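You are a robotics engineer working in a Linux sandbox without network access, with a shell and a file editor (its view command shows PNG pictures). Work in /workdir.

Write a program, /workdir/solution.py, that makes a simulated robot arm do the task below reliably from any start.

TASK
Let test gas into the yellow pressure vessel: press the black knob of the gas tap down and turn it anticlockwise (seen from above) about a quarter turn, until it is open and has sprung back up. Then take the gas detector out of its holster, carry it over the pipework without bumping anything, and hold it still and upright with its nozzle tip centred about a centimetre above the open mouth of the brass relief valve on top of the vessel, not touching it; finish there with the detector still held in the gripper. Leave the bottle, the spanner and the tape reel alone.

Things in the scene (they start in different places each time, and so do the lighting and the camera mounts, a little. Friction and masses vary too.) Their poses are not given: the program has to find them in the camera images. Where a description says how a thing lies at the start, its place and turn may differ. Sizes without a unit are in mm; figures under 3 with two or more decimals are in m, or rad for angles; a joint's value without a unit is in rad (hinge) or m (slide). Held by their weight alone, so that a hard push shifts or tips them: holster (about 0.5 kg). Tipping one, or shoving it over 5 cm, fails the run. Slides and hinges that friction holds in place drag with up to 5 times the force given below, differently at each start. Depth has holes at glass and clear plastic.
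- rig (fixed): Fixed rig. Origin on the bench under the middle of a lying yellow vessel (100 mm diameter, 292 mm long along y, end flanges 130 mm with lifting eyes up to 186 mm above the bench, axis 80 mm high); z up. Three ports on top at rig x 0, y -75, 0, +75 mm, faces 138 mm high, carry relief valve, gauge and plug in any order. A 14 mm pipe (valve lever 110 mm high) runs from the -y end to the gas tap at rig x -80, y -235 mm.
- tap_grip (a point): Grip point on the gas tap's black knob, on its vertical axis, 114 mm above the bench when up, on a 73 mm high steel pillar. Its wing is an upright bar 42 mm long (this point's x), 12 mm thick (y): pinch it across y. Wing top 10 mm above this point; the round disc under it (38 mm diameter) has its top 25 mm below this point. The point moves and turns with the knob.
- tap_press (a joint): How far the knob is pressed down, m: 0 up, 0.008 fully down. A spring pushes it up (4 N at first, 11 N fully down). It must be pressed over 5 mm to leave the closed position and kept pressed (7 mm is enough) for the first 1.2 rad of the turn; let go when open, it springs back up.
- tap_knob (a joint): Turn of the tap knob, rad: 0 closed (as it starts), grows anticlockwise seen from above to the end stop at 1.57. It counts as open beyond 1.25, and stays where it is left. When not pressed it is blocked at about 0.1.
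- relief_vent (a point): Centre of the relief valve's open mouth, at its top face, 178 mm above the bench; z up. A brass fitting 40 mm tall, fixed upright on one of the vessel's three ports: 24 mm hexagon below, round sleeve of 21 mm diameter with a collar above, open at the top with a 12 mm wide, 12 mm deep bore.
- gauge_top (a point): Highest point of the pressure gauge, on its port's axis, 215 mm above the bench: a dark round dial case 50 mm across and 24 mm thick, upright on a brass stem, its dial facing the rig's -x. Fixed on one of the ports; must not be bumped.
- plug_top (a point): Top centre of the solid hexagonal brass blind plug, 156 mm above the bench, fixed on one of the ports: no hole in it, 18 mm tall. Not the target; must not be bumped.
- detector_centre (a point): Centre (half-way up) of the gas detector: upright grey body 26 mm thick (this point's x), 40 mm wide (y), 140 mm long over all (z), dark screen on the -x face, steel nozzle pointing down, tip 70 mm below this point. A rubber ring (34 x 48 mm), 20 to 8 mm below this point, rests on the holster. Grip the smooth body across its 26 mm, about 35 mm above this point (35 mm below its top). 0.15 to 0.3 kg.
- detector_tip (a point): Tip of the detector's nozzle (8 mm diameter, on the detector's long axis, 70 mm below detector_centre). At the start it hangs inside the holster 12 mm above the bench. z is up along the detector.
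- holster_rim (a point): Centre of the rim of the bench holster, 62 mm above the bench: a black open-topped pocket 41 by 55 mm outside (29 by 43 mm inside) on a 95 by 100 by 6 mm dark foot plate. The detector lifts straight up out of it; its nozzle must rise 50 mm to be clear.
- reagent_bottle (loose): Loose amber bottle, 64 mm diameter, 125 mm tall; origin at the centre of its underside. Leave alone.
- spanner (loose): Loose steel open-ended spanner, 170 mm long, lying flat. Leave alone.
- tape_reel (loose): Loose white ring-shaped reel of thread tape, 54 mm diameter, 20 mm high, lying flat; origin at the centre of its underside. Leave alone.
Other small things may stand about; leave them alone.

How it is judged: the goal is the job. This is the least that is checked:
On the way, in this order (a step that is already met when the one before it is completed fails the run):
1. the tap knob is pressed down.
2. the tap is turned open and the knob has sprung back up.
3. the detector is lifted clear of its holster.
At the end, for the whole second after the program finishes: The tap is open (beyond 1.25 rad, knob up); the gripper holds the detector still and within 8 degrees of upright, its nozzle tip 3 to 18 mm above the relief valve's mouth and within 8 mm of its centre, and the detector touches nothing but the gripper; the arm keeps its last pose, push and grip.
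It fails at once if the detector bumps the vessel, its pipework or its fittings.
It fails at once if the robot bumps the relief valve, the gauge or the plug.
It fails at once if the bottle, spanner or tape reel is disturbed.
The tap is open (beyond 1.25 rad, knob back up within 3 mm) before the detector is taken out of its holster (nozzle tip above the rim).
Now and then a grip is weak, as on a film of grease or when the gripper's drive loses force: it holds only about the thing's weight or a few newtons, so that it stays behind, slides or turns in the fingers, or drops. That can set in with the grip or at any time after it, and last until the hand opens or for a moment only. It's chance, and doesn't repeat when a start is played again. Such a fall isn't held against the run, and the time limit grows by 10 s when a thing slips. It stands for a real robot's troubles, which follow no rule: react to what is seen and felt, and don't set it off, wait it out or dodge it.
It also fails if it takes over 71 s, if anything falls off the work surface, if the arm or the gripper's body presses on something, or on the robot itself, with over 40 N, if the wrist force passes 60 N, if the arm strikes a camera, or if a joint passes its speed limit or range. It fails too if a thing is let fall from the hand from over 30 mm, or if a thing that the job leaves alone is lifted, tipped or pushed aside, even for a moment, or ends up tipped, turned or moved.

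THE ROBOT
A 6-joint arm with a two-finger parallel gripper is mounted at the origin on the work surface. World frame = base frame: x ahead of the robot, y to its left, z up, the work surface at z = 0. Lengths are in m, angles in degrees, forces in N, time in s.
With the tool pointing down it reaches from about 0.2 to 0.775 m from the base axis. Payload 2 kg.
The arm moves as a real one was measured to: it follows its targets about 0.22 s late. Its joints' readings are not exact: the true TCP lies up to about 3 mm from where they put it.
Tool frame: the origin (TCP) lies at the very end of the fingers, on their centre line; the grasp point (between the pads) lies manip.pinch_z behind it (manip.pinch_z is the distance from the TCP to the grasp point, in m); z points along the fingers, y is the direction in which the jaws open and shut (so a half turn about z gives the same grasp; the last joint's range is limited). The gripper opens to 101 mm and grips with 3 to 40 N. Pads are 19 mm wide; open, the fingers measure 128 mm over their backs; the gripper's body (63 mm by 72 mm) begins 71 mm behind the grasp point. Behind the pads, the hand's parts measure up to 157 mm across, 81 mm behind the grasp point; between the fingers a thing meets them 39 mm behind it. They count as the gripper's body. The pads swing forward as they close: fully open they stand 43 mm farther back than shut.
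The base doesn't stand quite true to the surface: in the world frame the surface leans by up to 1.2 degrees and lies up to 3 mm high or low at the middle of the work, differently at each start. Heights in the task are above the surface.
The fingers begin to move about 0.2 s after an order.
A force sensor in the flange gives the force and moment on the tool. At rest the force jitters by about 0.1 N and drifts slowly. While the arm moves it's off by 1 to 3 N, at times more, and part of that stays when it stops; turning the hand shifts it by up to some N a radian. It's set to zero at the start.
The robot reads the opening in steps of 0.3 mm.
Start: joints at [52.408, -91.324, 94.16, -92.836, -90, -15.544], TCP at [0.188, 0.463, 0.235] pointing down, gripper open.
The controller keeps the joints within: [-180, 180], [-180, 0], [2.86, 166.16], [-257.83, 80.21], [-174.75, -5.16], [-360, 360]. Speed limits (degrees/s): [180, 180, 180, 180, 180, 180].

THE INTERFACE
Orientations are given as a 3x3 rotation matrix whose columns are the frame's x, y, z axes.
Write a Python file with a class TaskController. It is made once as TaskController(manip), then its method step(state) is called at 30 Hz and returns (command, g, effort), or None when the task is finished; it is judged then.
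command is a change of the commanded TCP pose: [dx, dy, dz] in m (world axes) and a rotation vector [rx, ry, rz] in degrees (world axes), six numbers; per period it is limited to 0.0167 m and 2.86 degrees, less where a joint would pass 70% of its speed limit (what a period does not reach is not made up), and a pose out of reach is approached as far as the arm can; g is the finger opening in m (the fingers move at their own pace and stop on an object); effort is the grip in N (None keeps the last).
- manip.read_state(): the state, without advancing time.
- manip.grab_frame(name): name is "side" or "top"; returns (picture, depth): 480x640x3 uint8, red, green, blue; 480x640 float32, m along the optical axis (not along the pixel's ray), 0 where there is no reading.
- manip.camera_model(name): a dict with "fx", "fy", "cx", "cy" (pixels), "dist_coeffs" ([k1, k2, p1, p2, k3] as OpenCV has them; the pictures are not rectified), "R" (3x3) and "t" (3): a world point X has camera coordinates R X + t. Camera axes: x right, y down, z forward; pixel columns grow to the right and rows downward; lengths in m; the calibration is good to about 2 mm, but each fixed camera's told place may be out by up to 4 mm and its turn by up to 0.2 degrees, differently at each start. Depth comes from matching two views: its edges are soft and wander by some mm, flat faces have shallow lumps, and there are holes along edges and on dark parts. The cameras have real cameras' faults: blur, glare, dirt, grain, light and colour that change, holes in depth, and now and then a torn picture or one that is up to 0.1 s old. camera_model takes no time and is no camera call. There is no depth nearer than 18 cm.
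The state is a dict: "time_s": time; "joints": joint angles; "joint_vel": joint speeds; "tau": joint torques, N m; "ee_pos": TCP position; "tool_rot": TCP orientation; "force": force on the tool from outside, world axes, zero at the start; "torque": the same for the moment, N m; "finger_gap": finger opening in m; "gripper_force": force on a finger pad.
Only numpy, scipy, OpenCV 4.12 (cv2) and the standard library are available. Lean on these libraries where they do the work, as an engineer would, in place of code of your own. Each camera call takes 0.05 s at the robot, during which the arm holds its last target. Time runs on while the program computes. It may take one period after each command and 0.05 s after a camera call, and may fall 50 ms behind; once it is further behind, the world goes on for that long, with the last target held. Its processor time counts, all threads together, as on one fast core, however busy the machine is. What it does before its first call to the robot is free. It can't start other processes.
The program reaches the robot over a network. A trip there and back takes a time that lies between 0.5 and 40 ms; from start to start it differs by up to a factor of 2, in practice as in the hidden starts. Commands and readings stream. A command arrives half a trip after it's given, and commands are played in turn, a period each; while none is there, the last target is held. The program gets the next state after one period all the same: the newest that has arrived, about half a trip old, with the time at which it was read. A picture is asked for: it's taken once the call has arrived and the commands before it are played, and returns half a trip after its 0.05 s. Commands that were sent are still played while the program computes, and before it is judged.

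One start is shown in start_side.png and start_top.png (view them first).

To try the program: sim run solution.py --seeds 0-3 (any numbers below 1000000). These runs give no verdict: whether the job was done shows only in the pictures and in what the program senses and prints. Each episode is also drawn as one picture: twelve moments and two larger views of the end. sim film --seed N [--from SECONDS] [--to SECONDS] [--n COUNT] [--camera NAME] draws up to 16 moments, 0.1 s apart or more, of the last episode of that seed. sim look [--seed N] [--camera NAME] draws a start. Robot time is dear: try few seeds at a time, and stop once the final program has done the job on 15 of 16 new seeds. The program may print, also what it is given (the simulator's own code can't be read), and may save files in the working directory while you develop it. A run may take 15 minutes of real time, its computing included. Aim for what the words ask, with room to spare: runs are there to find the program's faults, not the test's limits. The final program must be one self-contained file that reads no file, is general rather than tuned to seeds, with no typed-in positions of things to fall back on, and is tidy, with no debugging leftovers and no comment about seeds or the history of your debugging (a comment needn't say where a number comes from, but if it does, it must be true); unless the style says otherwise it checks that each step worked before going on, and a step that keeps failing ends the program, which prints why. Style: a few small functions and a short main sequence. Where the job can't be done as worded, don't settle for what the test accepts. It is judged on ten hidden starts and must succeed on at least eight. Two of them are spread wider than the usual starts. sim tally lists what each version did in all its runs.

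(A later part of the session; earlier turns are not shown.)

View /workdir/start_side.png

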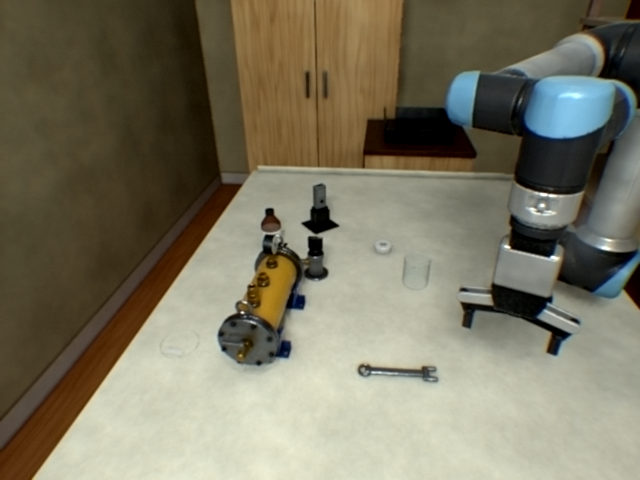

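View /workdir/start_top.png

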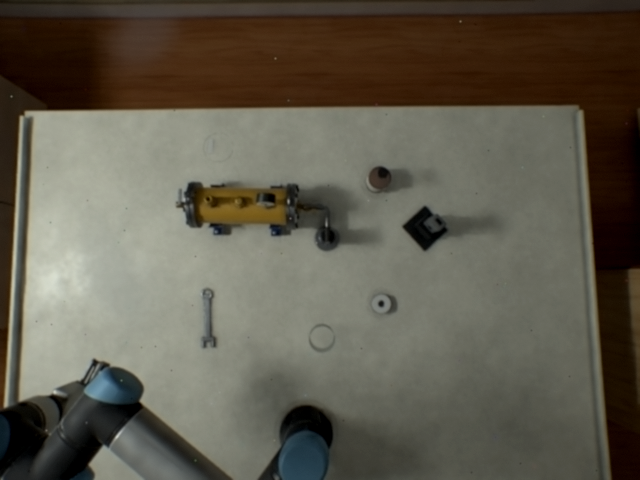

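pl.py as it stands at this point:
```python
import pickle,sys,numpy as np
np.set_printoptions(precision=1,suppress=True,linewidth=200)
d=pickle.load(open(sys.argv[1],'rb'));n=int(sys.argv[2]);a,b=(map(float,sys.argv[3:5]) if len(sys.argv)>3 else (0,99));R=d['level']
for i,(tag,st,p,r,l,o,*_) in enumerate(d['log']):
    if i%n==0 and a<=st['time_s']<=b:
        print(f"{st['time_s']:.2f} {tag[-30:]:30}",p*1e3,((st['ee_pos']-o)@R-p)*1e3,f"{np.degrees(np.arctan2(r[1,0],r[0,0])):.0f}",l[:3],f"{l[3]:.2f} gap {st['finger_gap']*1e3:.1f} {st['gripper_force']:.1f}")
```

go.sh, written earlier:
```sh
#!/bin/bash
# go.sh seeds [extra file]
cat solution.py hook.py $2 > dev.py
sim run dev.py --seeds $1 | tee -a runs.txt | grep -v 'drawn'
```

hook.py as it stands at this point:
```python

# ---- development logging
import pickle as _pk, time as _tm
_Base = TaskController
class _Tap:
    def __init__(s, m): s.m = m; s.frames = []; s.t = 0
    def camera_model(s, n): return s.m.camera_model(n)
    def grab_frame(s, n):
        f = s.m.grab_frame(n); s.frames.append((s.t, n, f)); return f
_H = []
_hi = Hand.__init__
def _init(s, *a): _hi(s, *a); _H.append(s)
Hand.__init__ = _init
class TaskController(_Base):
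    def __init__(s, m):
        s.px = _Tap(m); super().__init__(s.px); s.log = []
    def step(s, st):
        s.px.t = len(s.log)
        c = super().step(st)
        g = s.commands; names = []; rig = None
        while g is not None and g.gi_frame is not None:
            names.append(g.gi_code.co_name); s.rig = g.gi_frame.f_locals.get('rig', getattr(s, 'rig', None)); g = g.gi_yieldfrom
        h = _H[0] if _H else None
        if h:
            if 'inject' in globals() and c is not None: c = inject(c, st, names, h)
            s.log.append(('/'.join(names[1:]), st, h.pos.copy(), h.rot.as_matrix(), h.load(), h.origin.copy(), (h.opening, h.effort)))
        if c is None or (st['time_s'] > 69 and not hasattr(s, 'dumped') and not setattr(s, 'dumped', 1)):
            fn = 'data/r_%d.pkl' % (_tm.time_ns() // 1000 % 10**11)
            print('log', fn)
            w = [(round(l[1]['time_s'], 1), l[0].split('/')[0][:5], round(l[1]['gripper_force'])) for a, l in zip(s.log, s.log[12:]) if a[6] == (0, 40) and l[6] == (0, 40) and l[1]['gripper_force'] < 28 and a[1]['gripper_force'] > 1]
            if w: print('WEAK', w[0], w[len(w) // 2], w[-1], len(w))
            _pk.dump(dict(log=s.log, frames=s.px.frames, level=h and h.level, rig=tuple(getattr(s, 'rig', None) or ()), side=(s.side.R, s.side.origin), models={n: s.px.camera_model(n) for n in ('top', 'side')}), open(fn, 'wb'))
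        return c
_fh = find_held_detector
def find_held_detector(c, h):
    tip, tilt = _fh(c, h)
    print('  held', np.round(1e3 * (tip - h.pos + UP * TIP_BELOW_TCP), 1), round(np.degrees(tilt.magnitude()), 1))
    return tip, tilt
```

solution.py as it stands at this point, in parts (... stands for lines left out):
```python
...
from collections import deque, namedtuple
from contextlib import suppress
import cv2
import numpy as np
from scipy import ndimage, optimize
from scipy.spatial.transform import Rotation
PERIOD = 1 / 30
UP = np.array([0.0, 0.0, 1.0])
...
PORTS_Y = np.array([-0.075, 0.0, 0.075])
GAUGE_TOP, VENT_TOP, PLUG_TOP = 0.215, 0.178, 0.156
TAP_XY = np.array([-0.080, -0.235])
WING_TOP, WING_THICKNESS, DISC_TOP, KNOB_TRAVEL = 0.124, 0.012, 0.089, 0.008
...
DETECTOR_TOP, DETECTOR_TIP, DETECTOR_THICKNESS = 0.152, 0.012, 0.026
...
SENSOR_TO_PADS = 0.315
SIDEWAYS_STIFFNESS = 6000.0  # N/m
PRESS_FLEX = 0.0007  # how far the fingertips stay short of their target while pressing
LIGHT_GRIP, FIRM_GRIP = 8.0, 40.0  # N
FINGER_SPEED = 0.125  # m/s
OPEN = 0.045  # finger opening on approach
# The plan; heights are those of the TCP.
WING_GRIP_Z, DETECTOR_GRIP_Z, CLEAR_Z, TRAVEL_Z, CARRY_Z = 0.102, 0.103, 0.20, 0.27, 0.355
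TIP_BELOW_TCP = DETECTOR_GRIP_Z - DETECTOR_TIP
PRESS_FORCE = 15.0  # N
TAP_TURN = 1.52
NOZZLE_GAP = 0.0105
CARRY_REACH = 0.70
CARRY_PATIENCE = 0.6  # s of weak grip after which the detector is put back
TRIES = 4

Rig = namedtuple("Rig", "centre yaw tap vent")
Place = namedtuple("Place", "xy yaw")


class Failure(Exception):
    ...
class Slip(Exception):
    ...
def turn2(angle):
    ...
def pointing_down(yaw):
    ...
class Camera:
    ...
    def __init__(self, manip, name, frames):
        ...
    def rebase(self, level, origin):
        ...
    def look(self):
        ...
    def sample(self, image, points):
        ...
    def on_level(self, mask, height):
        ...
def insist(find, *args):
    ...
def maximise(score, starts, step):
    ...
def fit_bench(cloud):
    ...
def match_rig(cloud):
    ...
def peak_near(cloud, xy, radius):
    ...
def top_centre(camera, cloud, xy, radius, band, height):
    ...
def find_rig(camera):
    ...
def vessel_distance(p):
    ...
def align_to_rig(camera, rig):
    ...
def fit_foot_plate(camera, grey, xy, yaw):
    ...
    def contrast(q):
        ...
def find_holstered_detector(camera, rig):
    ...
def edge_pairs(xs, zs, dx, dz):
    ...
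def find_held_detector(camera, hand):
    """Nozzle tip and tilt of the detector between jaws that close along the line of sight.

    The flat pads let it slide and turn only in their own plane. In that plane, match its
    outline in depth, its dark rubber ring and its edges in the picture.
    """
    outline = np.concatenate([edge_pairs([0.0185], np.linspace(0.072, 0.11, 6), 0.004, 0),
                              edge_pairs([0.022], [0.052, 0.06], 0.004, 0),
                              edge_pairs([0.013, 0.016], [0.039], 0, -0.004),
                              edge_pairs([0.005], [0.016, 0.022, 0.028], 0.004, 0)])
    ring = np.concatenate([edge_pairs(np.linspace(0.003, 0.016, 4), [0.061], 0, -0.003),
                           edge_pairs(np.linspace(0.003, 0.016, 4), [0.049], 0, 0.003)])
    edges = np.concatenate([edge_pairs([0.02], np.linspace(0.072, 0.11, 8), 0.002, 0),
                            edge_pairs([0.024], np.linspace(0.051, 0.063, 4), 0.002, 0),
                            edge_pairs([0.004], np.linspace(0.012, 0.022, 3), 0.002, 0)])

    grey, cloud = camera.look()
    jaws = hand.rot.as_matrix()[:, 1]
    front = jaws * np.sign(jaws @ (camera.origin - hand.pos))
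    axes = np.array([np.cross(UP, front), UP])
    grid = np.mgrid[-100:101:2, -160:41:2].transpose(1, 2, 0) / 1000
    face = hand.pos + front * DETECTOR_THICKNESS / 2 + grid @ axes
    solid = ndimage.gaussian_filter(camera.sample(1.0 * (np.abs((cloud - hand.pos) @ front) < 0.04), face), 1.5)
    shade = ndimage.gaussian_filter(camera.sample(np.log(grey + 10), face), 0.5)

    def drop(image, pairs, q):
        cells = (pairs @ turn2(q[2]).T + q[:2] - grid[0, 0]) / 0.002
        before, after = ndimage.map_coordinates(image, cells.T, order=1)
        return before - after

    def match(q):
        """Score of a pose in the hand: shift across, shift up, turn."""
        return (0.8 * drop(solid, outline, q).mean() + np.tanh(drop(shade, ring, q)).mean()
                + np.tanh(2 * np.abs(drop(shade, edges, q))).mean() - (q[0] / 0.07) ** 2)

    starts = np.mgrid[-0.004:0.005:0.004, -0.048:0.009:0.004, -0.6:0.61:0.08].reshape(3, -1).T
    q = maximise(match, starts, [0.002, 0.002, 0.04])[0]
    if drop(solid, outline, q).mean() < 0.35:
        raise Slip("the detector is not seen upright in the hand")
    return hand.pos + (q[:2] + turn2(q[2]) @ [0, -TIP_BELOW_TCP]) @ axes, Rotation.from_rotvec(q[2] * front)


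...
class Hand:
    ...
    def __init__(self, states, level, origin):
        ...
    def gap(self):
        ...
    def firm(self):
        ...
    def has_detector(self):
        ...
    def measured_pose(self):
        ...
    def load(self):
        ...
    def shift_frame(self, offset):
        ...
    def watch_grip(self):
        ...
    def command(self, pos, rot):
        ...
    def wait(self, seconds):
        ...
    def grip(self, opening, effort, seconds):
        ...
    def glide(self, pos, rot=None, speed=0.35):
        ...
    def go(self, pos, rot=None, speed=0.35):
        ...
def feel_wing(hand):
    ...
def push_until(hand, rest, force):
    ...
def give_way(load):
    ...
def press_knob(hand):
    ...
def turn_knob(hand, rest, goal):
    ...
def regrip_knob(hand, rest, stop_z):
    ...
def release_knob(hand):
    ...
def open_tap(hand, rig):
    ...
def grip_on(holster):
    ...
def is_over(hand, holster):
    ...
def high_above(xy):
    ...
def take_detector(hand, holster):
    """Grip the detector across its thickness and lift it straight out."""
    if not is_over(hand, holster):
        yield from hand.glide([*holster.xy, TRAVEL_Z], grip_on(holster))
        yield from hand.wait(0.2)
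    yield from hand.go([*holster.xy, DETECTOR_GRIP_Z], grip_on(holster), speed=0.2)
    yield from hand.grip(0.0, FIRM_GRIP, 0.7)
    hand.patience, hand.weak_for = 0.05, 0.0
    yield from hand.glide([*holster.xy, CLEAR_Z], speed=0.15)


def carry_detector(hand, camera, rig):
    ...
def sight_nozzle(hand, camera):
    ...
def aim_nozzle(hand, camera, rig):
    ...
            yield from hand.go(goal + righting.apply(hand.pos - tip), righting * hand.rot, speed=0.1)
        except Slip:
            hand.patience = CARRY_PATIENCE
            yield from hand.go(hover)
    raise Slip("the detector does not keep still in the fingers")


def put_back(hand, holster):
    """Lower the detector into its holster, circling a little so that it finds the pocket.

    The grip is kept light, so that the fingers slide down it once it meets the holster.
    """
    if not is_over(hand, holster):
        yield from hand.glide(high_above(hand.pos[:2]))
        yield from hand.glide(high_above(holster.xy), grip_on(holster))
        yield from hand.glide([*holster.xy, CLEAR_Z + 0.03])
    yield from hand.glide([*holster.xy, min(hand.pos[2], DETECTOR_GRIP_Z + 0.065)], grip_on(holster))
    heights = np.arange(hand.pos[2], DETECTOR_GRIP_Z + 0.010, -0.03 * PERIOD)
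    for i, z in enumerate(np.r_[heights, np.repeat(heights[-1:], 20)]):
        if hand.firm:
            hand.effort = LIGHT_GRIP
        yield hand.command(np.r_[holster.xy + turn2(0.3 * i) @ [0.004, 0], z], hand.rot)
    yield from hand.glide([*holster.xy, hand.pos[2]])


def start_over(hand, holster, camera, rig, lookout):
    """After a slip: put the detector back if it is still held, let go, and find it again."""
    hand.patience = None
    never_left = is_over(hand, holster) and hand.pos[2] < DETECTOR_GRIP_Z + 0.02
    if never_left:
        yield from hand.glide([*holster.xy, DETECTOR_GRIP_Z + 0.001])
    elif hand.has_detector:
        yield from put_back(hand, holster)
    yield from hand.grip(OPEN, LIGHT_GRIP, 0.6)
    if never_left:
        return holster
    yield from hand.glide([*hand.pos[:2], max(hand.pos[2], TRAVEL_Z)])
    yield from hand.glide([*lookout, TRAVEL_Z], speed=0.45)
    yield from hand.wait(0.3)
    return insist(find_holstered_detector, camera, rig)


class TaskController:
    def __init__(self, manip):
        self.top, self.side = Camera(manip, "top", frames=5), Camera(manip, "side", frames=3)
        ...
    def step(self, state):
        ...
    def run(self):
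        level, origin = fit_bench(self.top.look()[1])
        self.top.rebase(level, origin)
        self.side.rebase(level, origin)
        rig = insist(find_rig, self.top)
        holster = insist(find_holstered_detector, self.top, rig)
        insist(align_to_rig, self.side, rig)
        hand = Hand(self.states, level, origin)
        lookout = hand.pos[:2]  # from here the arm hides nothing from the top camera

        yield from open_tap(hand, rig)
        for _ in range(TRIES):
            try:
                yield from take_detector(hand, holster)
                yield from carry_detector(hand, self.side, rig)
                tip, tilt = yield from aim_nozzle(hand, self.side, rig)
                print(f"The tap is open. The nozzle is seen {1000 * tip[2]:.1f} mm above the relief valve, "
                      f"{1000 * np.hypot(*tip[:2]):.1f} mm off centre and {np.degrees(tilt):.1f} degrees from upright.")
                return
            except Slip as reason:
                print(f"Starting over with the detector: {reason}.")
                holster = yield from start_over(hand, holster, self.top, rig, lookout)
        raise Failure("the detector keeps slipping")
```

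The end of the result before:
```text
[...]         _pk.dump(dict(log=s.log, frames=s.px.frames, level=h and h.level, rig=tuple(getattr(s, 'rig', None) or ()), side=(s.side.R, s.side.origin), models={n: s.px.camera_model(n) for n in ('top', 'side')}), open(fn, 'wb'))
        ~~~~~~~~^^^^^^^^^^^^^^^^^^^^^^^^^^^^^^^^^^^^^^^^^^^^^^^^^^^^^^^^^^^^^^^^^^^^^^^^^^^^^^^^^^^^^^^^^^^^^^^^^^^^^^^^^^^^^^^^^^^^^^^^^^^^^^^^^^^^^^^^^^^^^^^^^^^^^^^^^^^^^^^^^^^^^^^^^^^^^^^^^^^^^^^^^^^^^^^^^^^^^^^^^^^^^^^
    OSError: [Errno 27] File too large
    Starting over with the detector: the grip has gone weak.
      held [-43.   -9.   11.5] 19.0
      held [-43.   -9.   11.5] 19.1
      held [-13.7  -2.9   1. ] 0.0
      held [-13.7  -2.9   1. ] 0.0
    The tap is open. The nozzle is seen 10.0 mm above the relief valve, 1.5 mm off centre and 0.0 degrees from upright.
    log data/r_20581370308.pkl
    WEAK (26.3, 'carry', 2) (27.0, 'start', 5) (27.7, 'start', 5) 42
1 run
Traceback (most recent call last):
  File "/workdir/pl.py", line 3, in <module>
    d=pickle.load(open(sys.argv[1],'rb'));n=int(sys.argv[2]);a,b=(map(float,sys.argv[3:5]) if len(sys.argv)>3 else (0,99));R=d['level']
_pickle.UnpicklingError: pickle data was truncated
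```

```bash
cd /workdir; python3 - <<'E'
s=open('solution.py').read()
def between(a,b,new):
    global s
    i=s.index(a);j=s.index(b,i) if b else len(s);s=s[:i]+new+s[j:]
def rep(a,b):
    global s
    assert s.count(a)==1,a;s=s.replace(a,b)
rep('np.mgrid[-0.004:0.005:0.004,','np.mgrid[-0.012:0.013:0.006,')
rep('''    if not is_over(hand, holster):
        yield from hand.glide(high_above(hand.pos[:2]))
        yield from hand.glide(high_above(holster.xy), grip_on(holster))
        yield from hand.glide([*holster.xy, CLEAR_Z + 0.03])
    yield from hand.glide([*holster.xy, min(''','''    yield from hand.glide([*holster.xy, min(hand.pos[2], CLEAR_Z + 0.03)])
    yield from hand.glide([*holster.xy, min(''')
between('def start_over','    yield from hand.grip(OPEN, LIGHT_GRIP, 0.6)','''def start_over(hand, holster, camera, rig, lookout):
    """After a slip: bring the detector back to the holster if it is still held. Unless a weak
    grip is firm again by then, put it in, let go, and find it again. Returns the holster's place."""
    hand.patience, was_weak = None, not hand.firm
    never_left = is_over(hand, holster) and hand.pos[2] < DETECTOR_GRIP_Z + 0.02
    if hand.has_detector and hand.pos[2] > CLEAR_Z:
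        yield from hand.glide(high_above(hand.pos[:2]))
        yield from hand.glide(high_above(holster.xy), grip_on(holster))
        if was_weak and hand.firm and hand.has_detector:
            return holster
    if never_left:
        yield from hand.glide([*holster.xy, DETECTOR_GRIP_Z + 0.001])
    elif hand.has_detector:
        yield from put_back(hand, holster)
''')
rep('''                yield from take_detector(hand, holster)
''','''                if not hand.has_detector:
                    yield from take_detector(hand, holster)
''')
rep('''    yield from hand.glide([*holster.xy, min(hand.pos[2], CLEAR_Z + 0.03)])
    yield from hand.glide([*holster.xy, min(hand.pos[2], DETECTOR_GRIP_Z + 0.065)], grip_on(holster))''','''    if hand.pos[2] > CLEAR_Z:
        yield from hand.glide([*holster.xy, CLEAR_Z + 0.03])
    yield from hand.glide([*holster.xy, min(hand.pos[2], DETECTOR_GRIP_Z + 0.065)])''')
rep('hand.has_detector and hand.pos[2] > CLEAR_Z:','hand.has_detector and hand.pos[2] > CLEAR_Z + 0.001:')
rep('    if hand.pos[2] > CLEAR_Z:\n','    if hand.pos[2] > TRAVEL_Z:\n')
rep('after which the detector is put back','after which the detector is taken back')
open('solution.py','w').write(s)
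E
sed -i "s/frames=s.px.frames,/frames=s.px.frames[-6:],/" hook.py; rm data/r_20581370308.pkl; ./go.sh 26 i_b.py; ./go.sh 27 i_weak.py
```

```text
seed 26: ran (35.39 s, 0.88 s of it while the program computed)
  peaks (forces smoothed over 0.04 s; joint_speed as a share of its limit): {'wrist_N': 24.81, 'joint_speed': 0.37}
  printed:
    Starting over with the detector: the grip has gone weak.
      held [ 0.  0. -2.] 0.0
      held [-0.1 -0.  -2.9] 0.4
    The tap is open. The nozzle is seen 9.6 mm above the relief valve, 0.1 mm off centre and 0.4 degrees from upright.
    log data/r_20860888494.pkl
    WEAK (26.3, 'carry', 2) (27.0, 'start', 5) (27.7, 'start', 5) 42
1 run
seed 27: ran (55.78 s, 0.72 s of it while the program computed)
  peaks (forces smoothed over 0.04 s; joint_speed as a share of its limit): {'wrist_N': 23.38, 'joint_speed': 0.44}
  printed:
    Starting over with the detector: the grip has gone weak.
      held [-13.9  -4.5   7.6] 19.1
      held [-14.1  -4.6   7.6] 19.5
      held [13.3  4.3  8. ] 0.0
      held [13.3  4.3  8. ] 0.0
    The tap is open. The nozzle is seen 11.1 mm above the relief valve, 0.2 mm off centre and 0.0 degrees from upright.
    log data/r_21039061736.pkl
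    WEAK (27.9, 'carry', 3) (31.0, 'start', 4) (34.1, 'start', 3) 187
1 run
```

```bash
cd /workdir; python3 pl.py data/r_21039061736.pkl 2 32.6 35; python3 pl.py data/r_21039061736.pkl 3 24.2 25.4
```

```text
32.62 start_over/put_back            [ 451.7 -318.6  132. ] [-0.9  5.8  8.1] 95 [-0.1  0.3 -1.5] 0.00 gap 25.9 4.2
32.69 start_over/put_back            [ 454.1 -318.4  130. ] [-4.   4.3  8.1] 95 [-0.2  0.2 -1.9] 0.00 gap 25.9 4.2
32.76 start_over/put_back            [ 455.9 -316.8  128. ] [-5.7  1.4  8.1] 95 [-0.2  0.2 -2. ] -0.00 gap 25.9 4.2
32.83 start_over/put_back            [ 456.5 -314.6  126. ] [-5.4 -2.   8.1] 95 [-0.1  0.1 -1.7] -0.00 gap 25.9 4.2
32.89 start_over/put_back            [ 455.7 -312.3  124. ] [-3.3 -4.7  8.1] 95 [-0.1 -0.  -2. ] 0.00 gap 25.9 4.2
32.96 start_over/put_back            [ 453.8 -310.9  122. ] [-0.1 -5.7  8. ] 95 [-0.  -0.  -1.7] 0.00 gap 25.9 4.2
33.02 start_over/put_back            [ 451.4 -310.8  120. ] [ 3.2 -4.7  8. ] 95 [ 0.   0.  -1.9] 0.00 gap 25.9 4.2
33.09 start_over/put_back            [ 449.4 -312.1  118. ] [ 5.3 -1.9  8. ] 95 [ 0.1  0.1 -1.9] 0.00 gap 25.9 4.2
33.16 start_over/put_back            [ 448.5 -314.3  116. ] [5.5 1.5 8. ] 95 [ 0.1  0.2 -1.8] 0.00 gap 25.9 4.2
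33.23 start_over/put_back            [ 449.  -316.6  114. ] [3.8 4.4 8. ] 95 [ 0.   0.2 -1.9] -0.00 gap 25.9 4.2
33.29 start_over/put_back            [ 450.6 -318.3  114. ] [1.  5.6 6.4] 95 [ 0.7 -0.3  1.1] -0.01 gap 25.9 4.0
33.36 start_over/put_back            [ 453.  -318.7  114. ] [-2.   4.6  5. ] 95 [ 2.1 -1.5  6.7] -0.02 gap 25.9 3.2
33.42 start_over/put_back            [ 455.1 -317.7  114. ] [-4.7  2.4  3.2] 95 [ 1.4 -1.3  4.9] -0.02 gap 25.9 2.5
33.49 start_over/put_back            [ 456.4 -315.7  114. ] [-5.5 -1.   2. ] 95 [ 1.  -1.4  4.3] -0.01 gap 25.9 2.2
33.56 start_over/put_back            [ 456.2 -313.3  114. ] [-4.4 -4.2  1.3] 95 [-1.1 -1.6  4.4] 0.02 gap 25.9 4.2
33.62 start_over/put_back            [ 454.8 -311.4  114. ] [-1.6 -6.1  1. ] 95 [-2.3 -1.8  5.5] 0.04 gap 25.9 4.2
33.69 start_over/put_back            [ 452.6 -310.7  114. ] [ 1.8 -6.   0.7] 95 [-2.  -1.7  5.5] 0.02 gap 25.9 3.4
33.76 start_over/put_back            [ 450.3 -311.4  114. ] [ 4.7 -3.9  0.5] 95 [-1.1 -1.7  4.1] 0.02 gap 25.9 2.2
33.83 start_over/put_back            [ 448.8 -313.2  114. ] [ 5.9 -0.7  0.5] 95 [ 0.1 -1.8  3.3] 0.00 gap 25.9 2.3
33.89 start_over/put_back            [ 448.6 -315.5  114. ] [5.2 2.6 0.5] 95 [ 1.1 -1.5  3.4] -0.01 gap 25.9 2.6
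33.96 start_over/put_back/glide      [ 449.3 -315.4  114. ] [3.1 2.8 0.4] 95 [ 1.5 -0.8  3.2] -0.02 gap 25.9 3.2
34.02 start_over/put_back/glide      [ 451. -315.  114.] [0.1 2.  0.3] 95 [ 1.3 -0.2  2.4] -0.03 gap 25.9 3.2
34.09 start_over/put_back/glide      [ 452.3 -314.7  114. ] [-2.1  0.9  0.2] 95 [1.3 0.4 0.9] -0.01 gap 25.9 3.1
34.16 start_over/grip/wait           [ 452.5 -314.7  114. ] [-2.4  0.4  0. ] 95 [1.2 0.6 0. ] -0.01 gap 25.9 3.0
34.23 start_over/grip/wait           [ 452.5 -314.7  114. ] [-2.   0.2 -0. ] 95 [ 0.1  0.2 -0.3] -0.00 gap 25.9 9.8
34.29 start_over/grip/wait           [ 452.5 -314.7  114. ] [-1.4  0.  -0. ] 95 [-0.8 -0.  -0. ] 0.02 gap 25.9 9.8
34.36 start_over/grip/wait           [ 452.5 -314.7  114. ] [-0.9 -0.  -0.1] 95 [-0.6 -0.  -0.3] 0.02 gap 25.9 9.8
34.42 start_over/grip/wait           [ 452.5 -314.7  114. ] [-0.5  0.  -0.1] 95 [-0.3  0.1 -0.3] 0.01 gap 29.6 0.0
34.49 start_over/grip/wait           [ 452.5 -314.7  114. ] [-0.3 -0.  -0. ] 95 [-0.1  0.1  0.1] 0.00 gap 38.1 0.0
34.56 start_over/grip/wait           [ 452.5 -314.7  114. ] [-0.2  0.  -0. ] 95 [-0.1  0.1  0.2] 0.00 gap 44.6 0.0
34.62 start_over/grip/wait           [ 452.5 -314.7  114. ] [-0.1 -0.  -0. ] 95 [-0.1  0.1  0.1] 0.00 gap 44.9 0.0
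34.69 start_over/grip/wait           [ 452.5 -314.7  114. ] [-0.1  0.  -0. ] 95 [-0.1  0.1  0.1] 0.01 gap 44.9 0.0
34.76 start_over/glide               [ 452.5 -314.7  114.7] [-0.  -0.  -0.7] 95 [-0.1  0.1  0.1] 0.00 gap 44.9 0.0
34.83 start_over/glide               [ 452.5 -314.7  119.9] [-0.  0. -6.] 95 [-0.1  0.1 -0. ] 0.00 gap 44.9 0.0
34.89 start_over/glide               [ 452.5 -314.7  130.1] [ -0.   0. -16.] 95 [-0.1  0.1 -0. ] 0.00 gap 44.9 0.0
34.96 start_over/glide               [ 452.5 -314.7  144.5] [ -0.1   0.1 -29.4] 95 [-0.1  0.1 -0.4] -0.00 gap 44.9 0.0
24.29 take_detector/go/wait          [ 452.5 -314.7  103. ] [ 0.  -0.   3.4] 95 [-0.1  0.1  0.3] 0.00 gap 44.9 0.0
24.39 take_detector/go/wait          [ 452.5 -314.7  103. ] [-0.   0.   1.4] 95 [-0.   0.1  0.4] -0.00 gap 44.9 0.0
24.49 take_detector/go/wait          [ 452.5 -314.7  103. ] [0.  0.  0.6] 95 [-0.   0.1  0.2] 0.00 gap 44.9 0.0
24.59 take_detector/go/wait          [ 452.5 -314.7  103. ] [-0.   0.   0.3] 95 [-0.   0.1  0.2] 0.00 gap 44.9 0.0
24.69 take_detector/grip/wait        [ 452.5 -314.7  103. ] [0.  0.  0.1] 95 [-0.   0.1  0.3] 0.00 gap 44.9 0.0
24.79 take_detector/grip/wait        [ 452.5 -314.7  103. ] [-0.  0.  0.] 95 [-0.   0.1  0.3] 0.00 gap 44.9 0.0
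24.89 take_detector/grip/wait        [ 452.5 -314.7  103. ] [-0.  0. -0.] 95 [-0.   0.1  0.3] 0.00 gap 44.9 0.0
24.99 take_detector/grip/wait        [ 452.5 -314.7  103. ] [-0. -0. -0.] 95 [-0.   0.1  0.1] -0.00 gap 36.8 0.0
25.09 take_detector/grip/wait        [ 452.5 -314.7  103. ] [-0.2 -0.1  0.1] 95 [-0.5  0.4  2.5] 0.00 gap 25.3 34.1
25.19 take_detector/grip/wait        [ 452.5 -314.7  103. ] [ 0.  -0.1  0.2] 95 [-0.9  0.3  2.6] 0.00 gap 25.3 35.0
25.29 take_detector/grip/wait        [ 452.5 -314.7  103. ] [ 0.  -0.1  0.2] 95 [-0.8  0.2  2.6] 0.00 gap 25.3 35.0
25.39 take_detector/glide            [ 452.5 -314.7  103.2] [ 0.  -0.1 -0.1] 95 [-0.8  0.2  2.6] 0.00 gap 25.3 35.0
```

```bash
cd /workdir; python3 - <<'E'
s=open('solution.py').read()
i=s.index('def put_back');j=s.index('def start_over')
s=s[:i]+'''def put_back(hand, holster):
    """Lower the detector straight into the pocket that it came from.

    The grip is kept light, so that the fingers slide down it once it meets the holster.
    """
    if hand.pos[2] > TRAVEL_Z:
        yield from hand.glide([*holster.xy, CLEAR_Z + 0.03])
    yield from hand.glide([*holster.xy, min(hand.pos[2], DETECTOR_GRIP_Z + 0.065)])
    for z in np.arange(hand.pos[2], DETECTOR_GRIP_Z + 0.011, -0.04 * PERIOD):
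        if hand.firm:
            hand.effort = LIGHT_GRIP
        yield hand.command(np.r_[holster.xy, z], hand.rot)
    yield from hand.wait(0.3)


'''+s[j:]
open('solution.py','w').write(s)
E
./go.sh 27-28 i_weak.py; ./go.sh 29-30 i_slideweak.py; for f in $(ls -t data/r_* | head -4); do echo $f; python3 pl.py $f 4 | grep -B3 -m1 'start_over/grip'; done
```

```text
seed 27: ran (55.45 s, 0.47 s of it while the program computed)
  peaks (forces smoothed over 0.04 s; joint_speed as a share of its limit): {'wrist_N': 23.91, 'joint_speed': 0.44}
  printed:
    Starting over with the detector: the grip has gone weak.
    Starting over with the detector: the grip has gone weak.
      held [ 0.7  0.2 -2. ] 0.7
      held [ 0.  0. -1.] 0.0
    The tap is open. The nozzle is seen 11.5 mm above the relief valve, 0.8 mm off centre and 0.0 degrees from upright.
    log data/r_21228192279.pkl
    WEAK (25.5, 'start', 7) (32.9, 'start', 4) (35.5, 'start', 4) 158
seed 28: ran (53.04 s, 0.66 s of it while the program computed)
  peaks (forces smoothed over 0.04 s; joint_speed as a share of its limit): {'wrist_N': 23.51, 'joint_speed': 0.38}
  printed:
    Starting over with the detector: the grip has gone weak.
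      held [-0.8 -0.2 -1. ] 0.7
      held [-0. -0. -1.] 0.0
    The tap is open. The nozzle is seen 10.5 mm above the relief valve, 0.8 mm off centre and 0.0 degrees from upright.
    log data/r_21230748454.pkl
    WEAK (26.7, 'carry', 0) (29.3, 'start', 5) (31.7, 'start', 5) 150
2 run
seed 29: ran (50.75 s, 1.18 s of it while the program computed)
  peaks (forces smoothed over 0.04 s; joint_speed as a share of its limit): {'wrist_N': 25.4, 'joint_speed': 0.46}
  printed:
    Starting over with the detector: the grip has gone weak.
      held [ 0.8  0.2 -0.7] 0.6
      held [ 0.7  0.1 -0.8] 0.6
    The tap is open. The nozzle is seen 10.3 mm above the relief valve, 0.1 mm off centre and 0.6 degrees from upright.
    log data/r_21362916434.pkl
    WEAK (26.1, 'carry', 15) (29.1, 'start', 4) (31.7, 'start', 4) 156
seed 30: ran (53.25 s, 1.21 s of it while the program computed)
  peaks (forces smoothed over 0.04 s; joint_speed as a share of its limit): {'wrist_N': 27.2, 'joint_speed': 0.37}
  printed:
    Starting over with the detector: the grip has gone weak.
      held [-3.3 -0.4 -0.8] 0.7
      held [-5.6 -0.7 -0.6] 1.6
      held [-5.4 -0.7 -0.7] 1.4
    The tap is open. The nozzle is seen 10.6 mm above the relief valve, 2.0 mm off centre and 1.4 degrees from upright.
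    log data/r_21363218253.pkl
    WEAK (26.1, 'carry', 0) (28.6, 'start', 5) (31.0, 'start', 3) 146
2 run
data/r_21363218253.pkl
30.67 start_over/put_back            [ 559.  -329.1  114.7] [-0.1  0.  10.5] 57 [-0.1  0.1 -1.4] -0.01 gap 25.9 4.8
30.80 start_over/put_back/wait       [ 559.  -329.1  114.7] [0.  0.  5.3] 57 [ 0.3 -0.1 -1.4] -0.01 gap 25.9 3.4
30.93 start_over/put_back/wait       [ 559.  -329.1  114.7] [0.  0.  1.8] 57 [ 1.1 -0.7 -1.7] 0.00 gap 25.9 3.4
31.07 start_over/grip/wait           [ 559.  -329.1  114.7] [ 0.  -0.   0.6] 57 [ 1.  -0.6 -1.3] -0.01 gap 25.9 10.2
data/r_21362916434.pkl
31.42 start_over/put_back/wait       [ 380.5 -227.3  114.7] [-0.   0.   9.2] 99 [ 0.1  0.1 -1.4] 0.02 gap 25.9 3.9
31.55 start_over/put_back/wait       [ 380.5 -227.3  114.7] [-0.1  0.1  4.1] 99 [ 0.1  0.1 -1.3] 0.03 gap 25.9 3.9
31.68 start_over/put_back/wait       [ 380.5 -227.3  114.7] [-0.1  0.1  1.3] 99 [ 0.1  0.1 -1.5] 0.03 gap 25.9 3.9
31.82 start_over/grip/wait           [ 380.5 -227.3  114.7] [-0.1  0.1  0.3] 99 [ 0.1  0.1 -1.1] 0.02 gap 25.9 9.9
data/r_21230748454.pkl
31.47 start_over/put_back/wait       [ 550.9 -390.9  114.7] [-0.1  0.1  9. ] 67 [-0.   0.  -2.6] -0.00 gap 26.2 5.3
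31.60 start_over/put_back/wait       [ 550.9 -390.9  114.7] [-0.1  0.1  3.9] 67 [ 0.   0.  -2.4] -0.01 gap 26.2 5.3
31.73 start_over/put_back/wait       [ 550.9 -390.9  114.7] [-0.2  0.2  1.1] 67 [-0.   0.  -2.4] -0.00 gap 26.2 5.3
31.87 start_over/grip/wait           [ 550.9 -390.9  114.7] [-0.2  0.1  0.1] 67 [ 0.   0.1 -2.4] -0.01 gap 26.2 9.1
data/r_21228192279.pkl
25.41 take_detector/grip/wait        [ 452.4 -314.7  103. ] [ 0. -0.  0.] 95 [-0.1 -0.   0.1] -0.00 gap 25.9 7.2
25.54 start_over/glide               [ 452.4 -314.7  103.5] [-0.   0.  -0.6] 95 [-0.  -0.1  0.3] -0.01 gap 25.9 6.5
25.68 start_over/glide               [ 452.4 -314.7  104. ] [-0.   0.  -0.9] 95 [ 0.1  0.  -0.1] -0.00 gap 25.9 6.5
25.81 start_over/grip/wait           [ 452.4 -314.7  104. ] [-0.1  0.1 -0.6] 95 [-0.   0.1 -1.4] -0.00 gap 25.9 7.8
Traceback (most recent call last):
  File "/workdir/pl.py", line 6, in <module>
    print(f"{st['time_s']:.2f} {tag[-30:]:30}",p*1e3,((st['ee_pos']-o)@R-p)*1e3,f"{np.degrees(np.arctan2(r[1,0],r[0,0])):.0f}",l[:3],f"{l[3]:.2f} gap {st['finger_gap']*1e3:.1f} {st['gripper_force']:.1f}")
    ~~~~~^^^^^^^^^^^^^^^^^^^^^^^^^^^^^^^^^^^^^^^^^^^^^^^^^^^^^^^^^^^^^^^^^^^^^^^^^^^^^^^^^^^^^^^^^^^^^^^^^^^^^^^^^^^^^^^^^^^^^^^^^^^^^^^^^^^^^^^^^^^^^^^^^^^^^^^^^^^^^^^^^^^^^^^^^^^^^^^^^^^^^^^^^^^^^^^^^^^
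BrokenPipeError: [Errno 32] Broken pipe
Traceback (most recent call last):
  File "/workdir/pl.py", line 6, in <module>
    print(f"{st['time_s']:.2f} {tag[-30:]:30}",p*1e3,((st['ee_pos']-o)@R-p)*1e3,f"{np.degrees(np.arctan2(r[1,0],r[0,0])):.0f}",l[:3],f"{l[3]:.2f} gap {st['finger_gap']*1e3:.1f} {st['gripper_force']:.1f}")
    ~~~~~^^^^^^^^^^^^^^^^^^^^^^^^^^^^^^^^^^^^^^^^^^^^^^^^^^^^^^^^^^^^^^^^^^^^^^^^^^^^^^^^^^^^^^^^^^^^^^^^^^^^^^^^^^^^^^^^^^^^^^^^^^^^^^^^^^^^^^^^^^^^^^^^^^^^^^^^^^^^^^^^^^^^^^^^^^^^^^^^^^^^^^^^^^^^^^^^^^^
BrokenPipeError: [Errno 32] Broken pipe
Traceback (most recent call last):
  File "/workdir/pl.py", line 6, in <module>
    print(f"{st['time_s']:.2f} {tag[-30:]:30}",p*1e3,((st['ee_pos']-o)@R-p)*1e3,f"{np.degrees(np.arctan2(r[1,0],r[0,0])):.0f}",l[:3],f"{l[3]:.2f} gap {st['finger_gap']*1e3:.1f} {st['gripper_force']:.1f}")
    ~~~~~^^^^^^^^^^^^^^^^^^^^^^^^^^^^^^^^^^^^^^^^^^^^^^^^^^^^^^^^^^^^^^^^^^^^^^^^^^^^^^^^^^^^^^^^^^^^^^^^^^^^^^^^^^^^^^^^^^^^^^^^^^^^^^^^^^^^^^^^^^^^^^^^^^^^^^^^^^^^^^^^^^^^^^^^^^^^^^^^^^^^^^^^^^^^^^^^^^^
BrokenPipeError: [Errno 32] Broken pipe
```

```bash
cd /workdir; sim run solution.py --seeds 5000-5007 | tee final.txt
```

```text
seed 5000: ran (33.18 s, 0.66 s of it while the program computed)
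  peaks (forces smoothed over 0.04 s; joint_speed as a share of its limit): {'wrist_N': 25.74, 'joint_speed': 0.34}
  printed:
    The tap is open. The nozzle is seen 10.4 mm above the relief valve, 0.9 mm off centre and 0.0 degrees from upright.
seed 5001: ran (35.8 s, 0.64 s of it while the program computed)
  peaks (forces smoothed over 0.04 s; joint_speed as a share of its limit): {'wrist_N': 23.02, 'joint_speed': 0.26}
  printed:
    The tap is open. The nozzle is seen 10.5 mm above the relief valve, 1.1 mm off centre and 1.5 degrees from upright.
seed 5002: ran (34.63 s, 0.82 s of it while the program computed)
  peaks (forces smoothed over 0.04 s; joint_speed as a share of its limit): {'wrist_N': 22.73, 'joint_speed': 0.3}
  printed:
    The tap is open. The nozzle is seen 10.5 mm above the relief valve, 0.1 mm off centre and 0.2 degrees from upright.
seed 5003: ran (34.11 s, 0.61 s of it while the program computed)
  peaks (forces smoothed over 0.04 s; joint_speed as a share of its limit): {'wrist_N': 26.32, 'joint_speed': 0.5}
  printed:
    The tap is open. The nozzle is seen 10.4 mm above the relief valve, 1.1 mm off centre and 0.3 degrees from upright.
seed 5004: ran (34.46 s, 0.92 s of it while the program computed)
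  peaks (forces smoothed over 0.04 s; joint_speed as a share of its limit): {'wrist_N': 23.67, 'joint_speed': 0.27}
  printed:
    The tap is open. The nozzle is seen 10.4 mm above the relief valve, 0.2 mm off centre and 0.8 degrees from upright.
seed 5005: ran (34.53 s, 0.57 s of it while the program computed)
  peaks (forces smoothed over 0.04 s; joint_speed as a share of its limit): {'wrist_N': 23.39, 'joint_speed': 0.32}
  printed:
    The tap is open. The nozzle is seen 10.4 mm above the relief valve, 1.7 mm off centre and 0.0 degrees from upright.
seed 5006: ran (33.55 s, 0.82 s of it while the program computed)
  peaks (forces smoothed over 0.04 s; joint_speed as a share of its limit): {'wrist_N': 25.77, 'joint_speed': 0.33}
  printed:
    The tap is open. The nozzle is seen 10.5 mm above the relief valve, 0.3 mm off centre and 0.0 degrees from upright.
seed 5007: ran (32.77 s, 0.31 s of it while the program computed)
  peaks (forces smoothed over 0.04 s; joint_speed as a share of its limit): {'wrist_N': 22.5, 'joint_speed': 0.36}
  printed:
    The tap is open. The nozzle is seen 10.2 mm above the relief valve, 1.1 mm off centre and 0.2 degrees from upright.
seed 5000 drawn, picture: /workdir/pics/film_61_5000.png
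seed 5001 drawn, picture: /workdir/pics/film_61_5001.png
seed 5002 drawn, picture: /workdir/pics/film_61_5002.png
seed 5003 drawn, picture: /workdir/pics/film_61_5003.png
seed 5004 drawn, picture: /workdir/pics/film_61_5004.png
seed 5005 drawn, picture: /workdir/pics/film_61_5005.png
seed 5006 drawn, picture: /workdir/pics/film_61_5006.png
seed 5007 drawn, picture: /workdir/pics/film_61_5007.png
8 run
```

```bash
cd /workdir; sim run solution.py --seeds 5008-5015 | tee -a final.txt | grep -v drawn; python3 - <<'E'
import cv2,glob,numpy as np
S=[];T=[]
for s in range(5000,5016):
    im=cv2.imread(glob.glob(f'pics/film_*_{s}.png')[-1])
    a=cv2.resize(im[675+150:675+370,600+180:600+400],None,fx=2.2,fy=2.2,interpolation=cv2.INTER_CUBIC);cv2.putText(a,str(s),(5,25),0,.9,(0,0,255),2);S.append(a)
    f=im[0:225,0:300];T.append(np.vstack([cv2.resize(f[70:190,90:250],(480,360)),]))
cv2.imwrite('t.png',np.vstack([np.hstack(S[i:i+4]) for i in range(0,16,4)]))
E
```

View /workdir/t.png

```text
seed 5008: ran (33.79 s, 0.57 s of it while the program computed)
  peaks (forces smoothed over 0.04 s; joint_speed as a share of its limit): {'wrist_N': 24.48, 'joint_speed': 0.29}
  printed:
    The tap is open. The nozzle is seen 10.6 mm above the relief valve, 0.6 mm off centre and 0.5 degrees from upright.
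seed 5009: ran (34.55 s, 0.33 s of it while the program computed)
  peaks (forces smoothed over 0.04 s; joint_speed as a share of its limit): {'wrist_N': 23.93, 'joint_speed': 0.29}
  printed:
    The tap is open. The nozzle is seen 10.7 mm above the relief valve, 1.3 mm off centre and 1.6 degrees from upright.
seed 5010: ran (34.78 s, 0.62 s of it while the program computed)
  peaks (forces smoothed over 0.04 s; joint_speed as a share of its limit): {'wrist_N': 23.84, 'joint_speed': 0.31}
  printed:
    The tap is open. The nozzle is seen 11.5 mm above the relief valve, 0.7 mm off centre and 0.6 degrees from upright.
seed 5011: ran (33.2 s, 0.51 s of it while the program computed)
  peaks (forces smoothed over 0.04 s; joint_speed as a share of its limit): {'wrist_N': 23.74, 'joint_speed': 0.26}
  printed:
    The tap is open. The nozzle is seen 10.5 mm above the relief valve, 0.2 mm off centre and 0.4 degrees from upright.
seed 5012: ran (32.77 s, 0.57 s of it while the program computed)
  peaks (forces smoothed over 0.04 s; joint_speed as a share of its limit): {'wrist_N': 23.9, 'joint_speed': 0.25}
  printed:
    The tap is open. The nozzle is seen 10.0 mm above the relief valve, 0.9 mm off centre and 2.0 degrees from upright.
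seed 5013: ran (34.78 s, 0.36 s of it while the program computed)
  peaks (forces smoothed over 0.04 s; joint_speed as a share of its limit): {'wrist_N': 24.65, 'joint_speed': 0.29}
  printed:
    The tap is open. The nozzle is seen 10.3 mm above the relief valve, 1.2 mm off centre and 1.2 degrees from upright.
seed 5014: ran (35.33 s, 0.66 s of it while the program computed)
  peaks (forces smoothed over 0.04 s; joint_speed as a share of its limit): {'wrist_N': 23.47, 'joint_speed': 0.27}
  printed:
    The tap is open. The nozzle is seen 10.5 mm above the relief valve, 0.8 mm off centre and 0.3 degrees from upright.
seed 5015: ran (34.98 s, 0.6 s of it while the program computed)
  peaks (forces smoothed over 0.04 s; joint_speed as a share of its limit): {'wrist_N': 24.71, 'joint_speed': 0.42}
  printed:
    The tap is open. The nozzle is seen 10.8 mm above the relief valve, 0.5 mm off centre and 0.7 degrees from upright.
8 run
```

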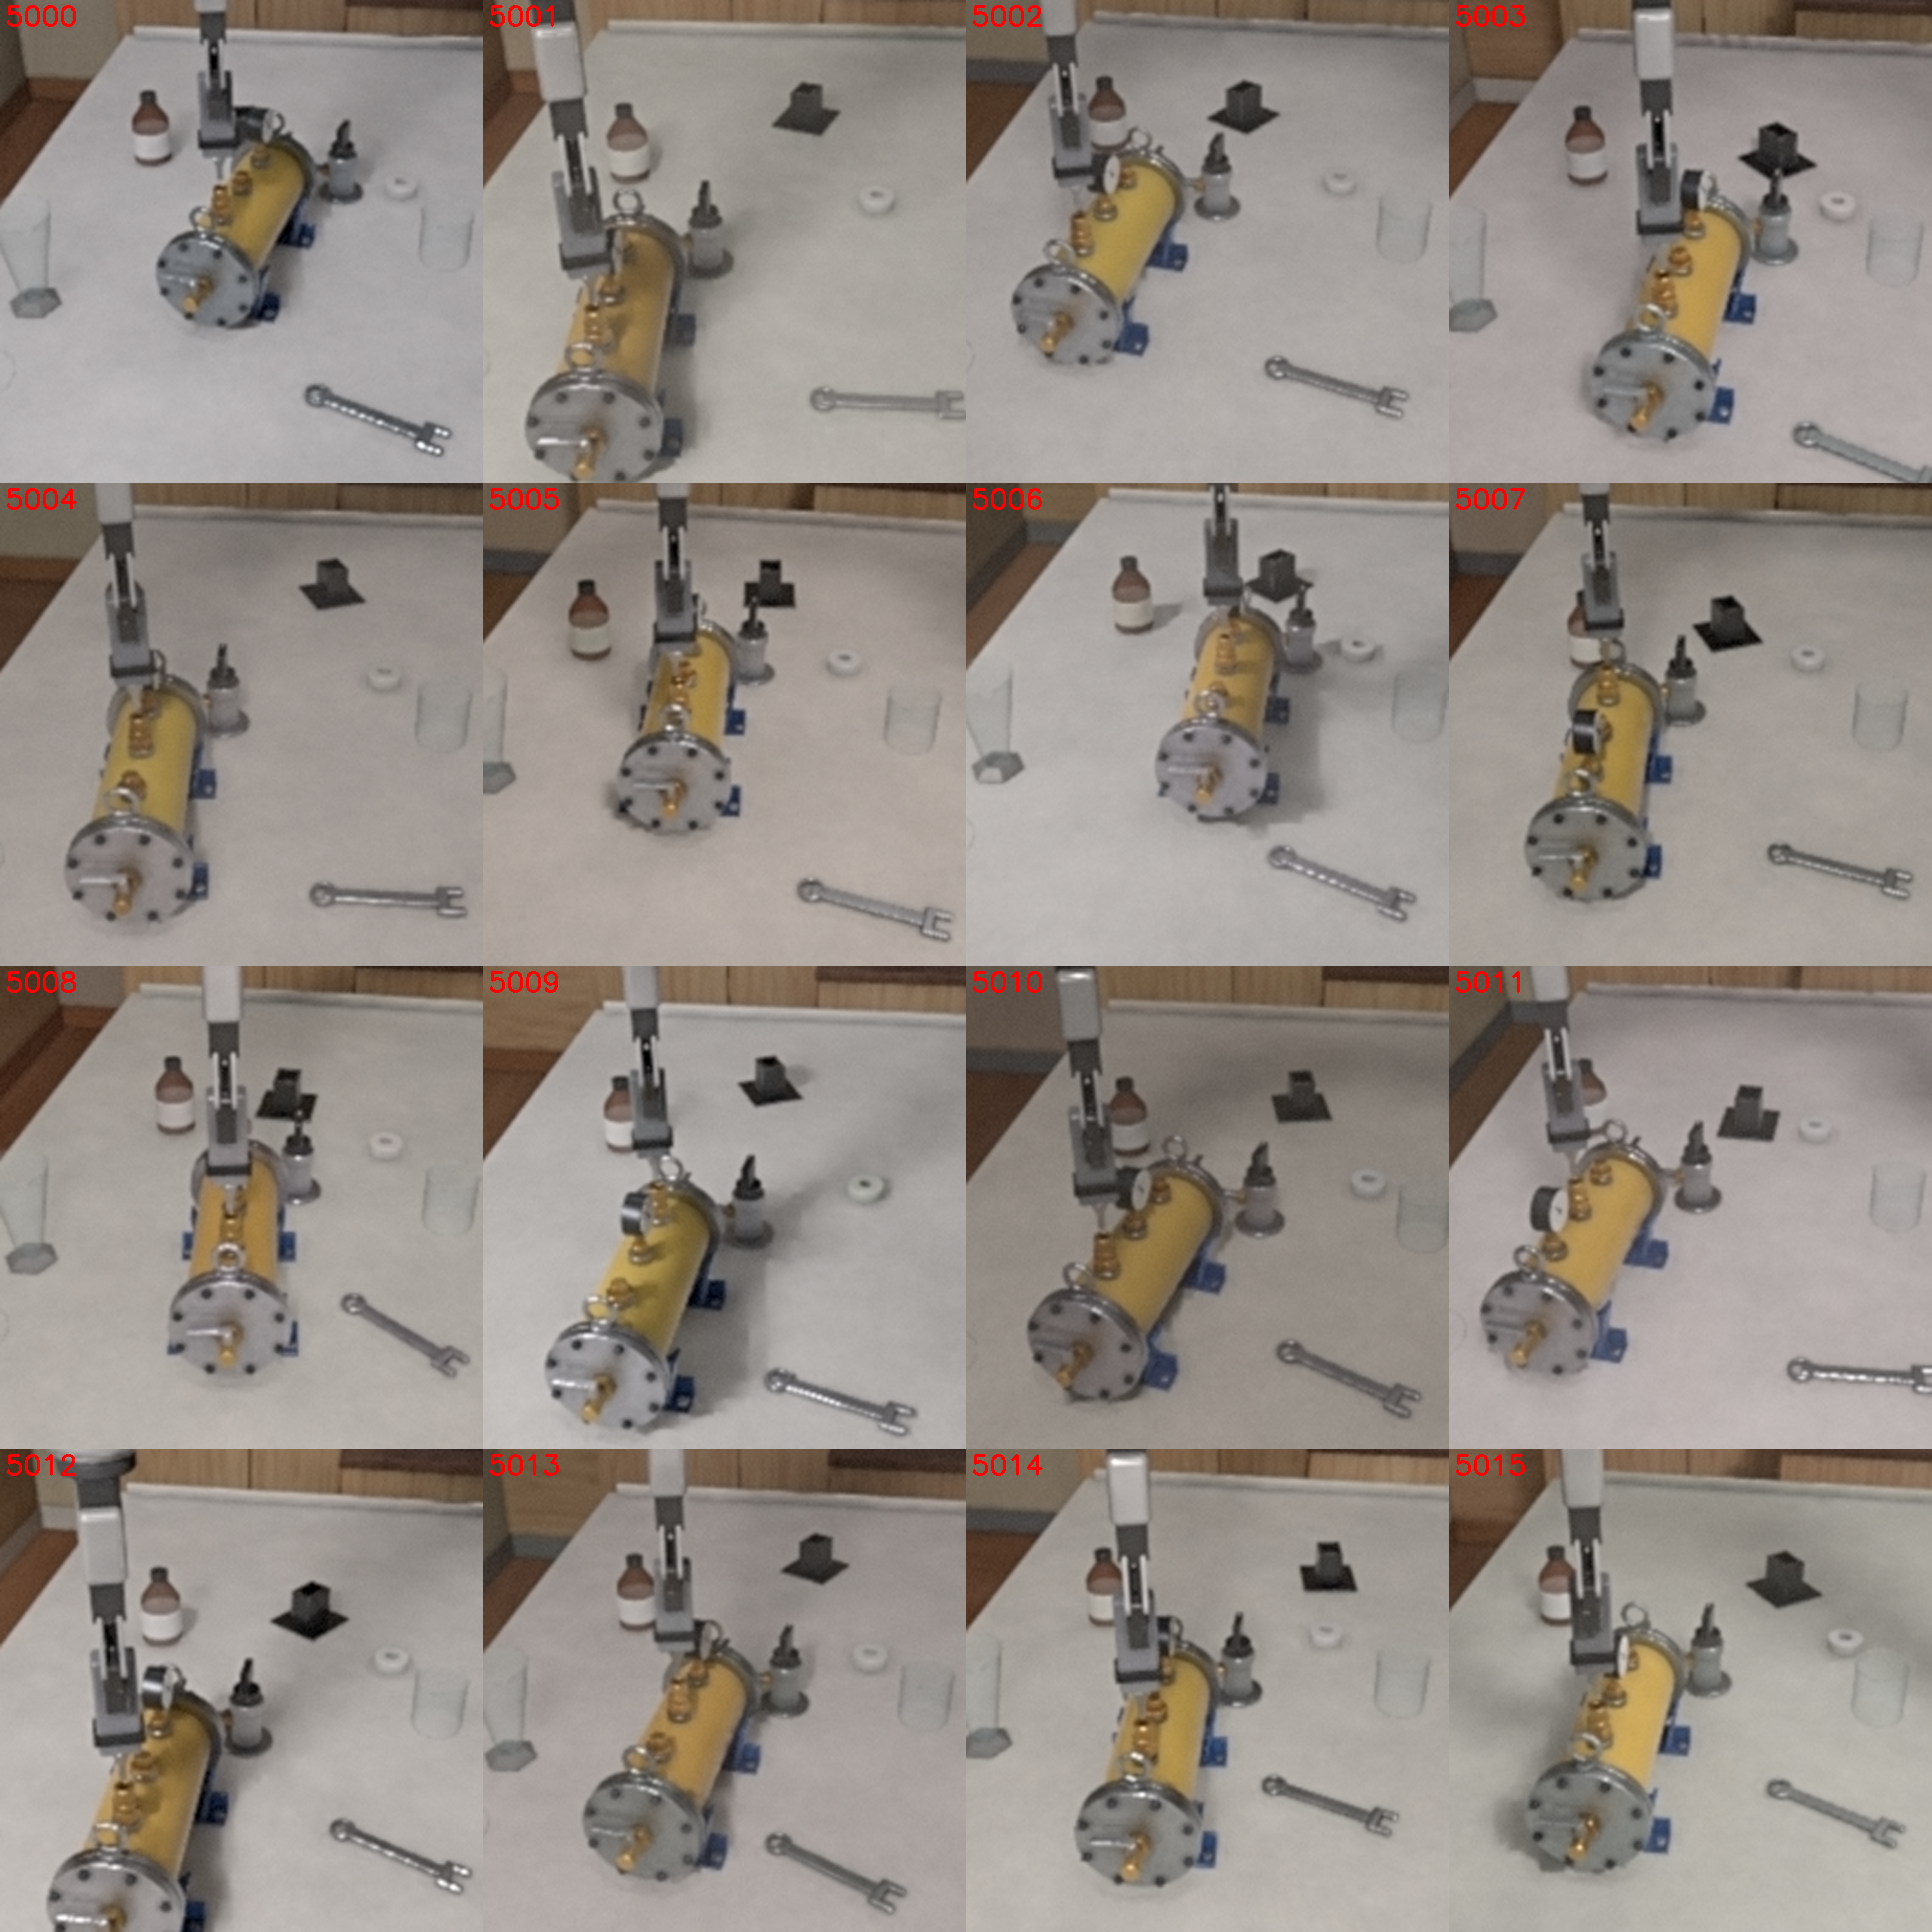

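```bash
cd /workdir; sim tally solution.py; sim tally | tail -32; grep -n -i 'seed\|DEV\|debug\|open(\|pickle' solution.py; awk 'length>120' solution.py; wc -l solution.py; mkdir -p scratch; mv cap.py exp1.py perc.py lib.py hook.py inj.py i_*.py t[0-9].py v[0-9].py pl.py fin.py dev.py go.sh *.txt data all_*.png z_*.png t.png scratch/; rm -rf __pycache__; ls
```

```text
versions 1-10: 40 runs
version 11, dev.py: 1 runs, on seeds 22; peak wrist force 21 N, highest fall 0 mm, largest shift of a thing to be left alone 0 mm
version 12, dev.py: 1 runs, on seeds 23; peak wrist force 26 N, highest fall 0 mm, largest shift of a thing to be left alone 0 mm
version 13, dev.py: 1 runs, on seeds 24; peak wrist force 25 N, highest fall 2 mm, largest shift of a thing to be left alone 0 mm
version 14, dev.py: 1 runs, on seeds 22; peak wrist force 21 N, highest fall 0 mm, largest shift of a thing to be left alone 0 mm
version 15, dev.py: 1 runs, on seeds 25; peak wrist force 26 N, highest fall 4 mm, largest shift of a thing to be left alone 0 mm
version 16, dev.py: 1 runs, on seeds 26; peak wrist force 26 N, highest fall 3 mm, largest shift of a thing to be left alone 0 mm
version 17, dev.py: 1 runs, on seeds 26; peak wrist force 25 N, highest fall 0 mm, largest shift of a thing to be left alone 0 mm
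version 18, dev.py: 1 runs, on seeds 26; peak wrist force 25 N, highest fall 0 mm, largest shift of a thing to be left alone 0 mm
version 19, dev.py: 1 runs, on seeds 27; peak wrist force 23 N, highest fall 0 mm, largest shift of a thing to be left alone 0 mm
version 20, dev.py: 2 runs, on seeds 27-28; peak wrist force 24 N, highest fall 2 mm, largest shift of a thing to be left alone 0 mm
version 21, dev.py: 2 runs, on seeds 29-30; peak wrist force 27 N, highest fall 1 mm, largest shift of a thing to be left alone 0 mm
version 22, solution.py as it stands: 16 runs, on seeds 5000-5015; peak wrist force 26 N, highest fall 0 mm, largest shift of a thing to be left alone 0 mm
versions 1-10: 40 runs
version 11, dev.py: 1 runs, on seeds 22; peak wrist force 21 N, highest fall 0 mm, largest shift of a thing to be left alone 0 mm
version 12, dev.py: 1 runs, on seeds 23; peak wrist force 26 N, highest fall 0 mm, largest shift of a thing to be left alone 0 mm
version 13, dev.py: 1 runs, on seeds 24; peak wrist force 25 N, highest fall 2 mm, largest shift of a thing to be left alone 0 mm
version 14, dev.py: 1 runs, on seeds 22; peak wrist force 21 N, highest fall 0 mm, largest shift of a thing to be left alone 0 mm
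version 15, dev.py: 1 runs, on seeds 25; peak wrist force 26 N, highest fall 4 mm, largest shift of a thing to be left alone 0 mm
version 16, dev.py: 1 runs, on seeds 26; peak wrist force 26 N, highest fall 3 mm, largest shift of a thing to be left alone 0 mm
version 17, dev.py: 1 runs, on seeds 26; peak wrist force 25 N, highest fall 0 mm, largest shift of a thing to be left alone 0 mm
version 18, dev.py: 1 runs, on seeds 26; peak wrist force 25 N, highest fall 0 mm, largest shift of a thing to be left alone 0 mm
version 19, dev.py: 1 runs, on seeds 27; peak wrist force 23 N, highest fall 0 mm, largest shift of a thing to be left alone 0 mm
version 20, dev.py: 2 runs, on seeds 27-28; peak wrist force 24 N, highest fall 2 mm, largest shift of a thing to be left alone 0 mm
version 21, dev.py: 2 runs, on seeds 29-30; peak wrist force 27 N, highest fall 1 mm, largest shift of a thing to be left alone 0 mm
version 22, solution.py as it stands: 16 runs, on seeds 5000-5015; peak wrist force 26 N, highest fall 0 mm, largest shift of a thing to be left alone 0 mm
636 solution.py
pics
scratch
solution.py
start_side.png
start_top.png
```

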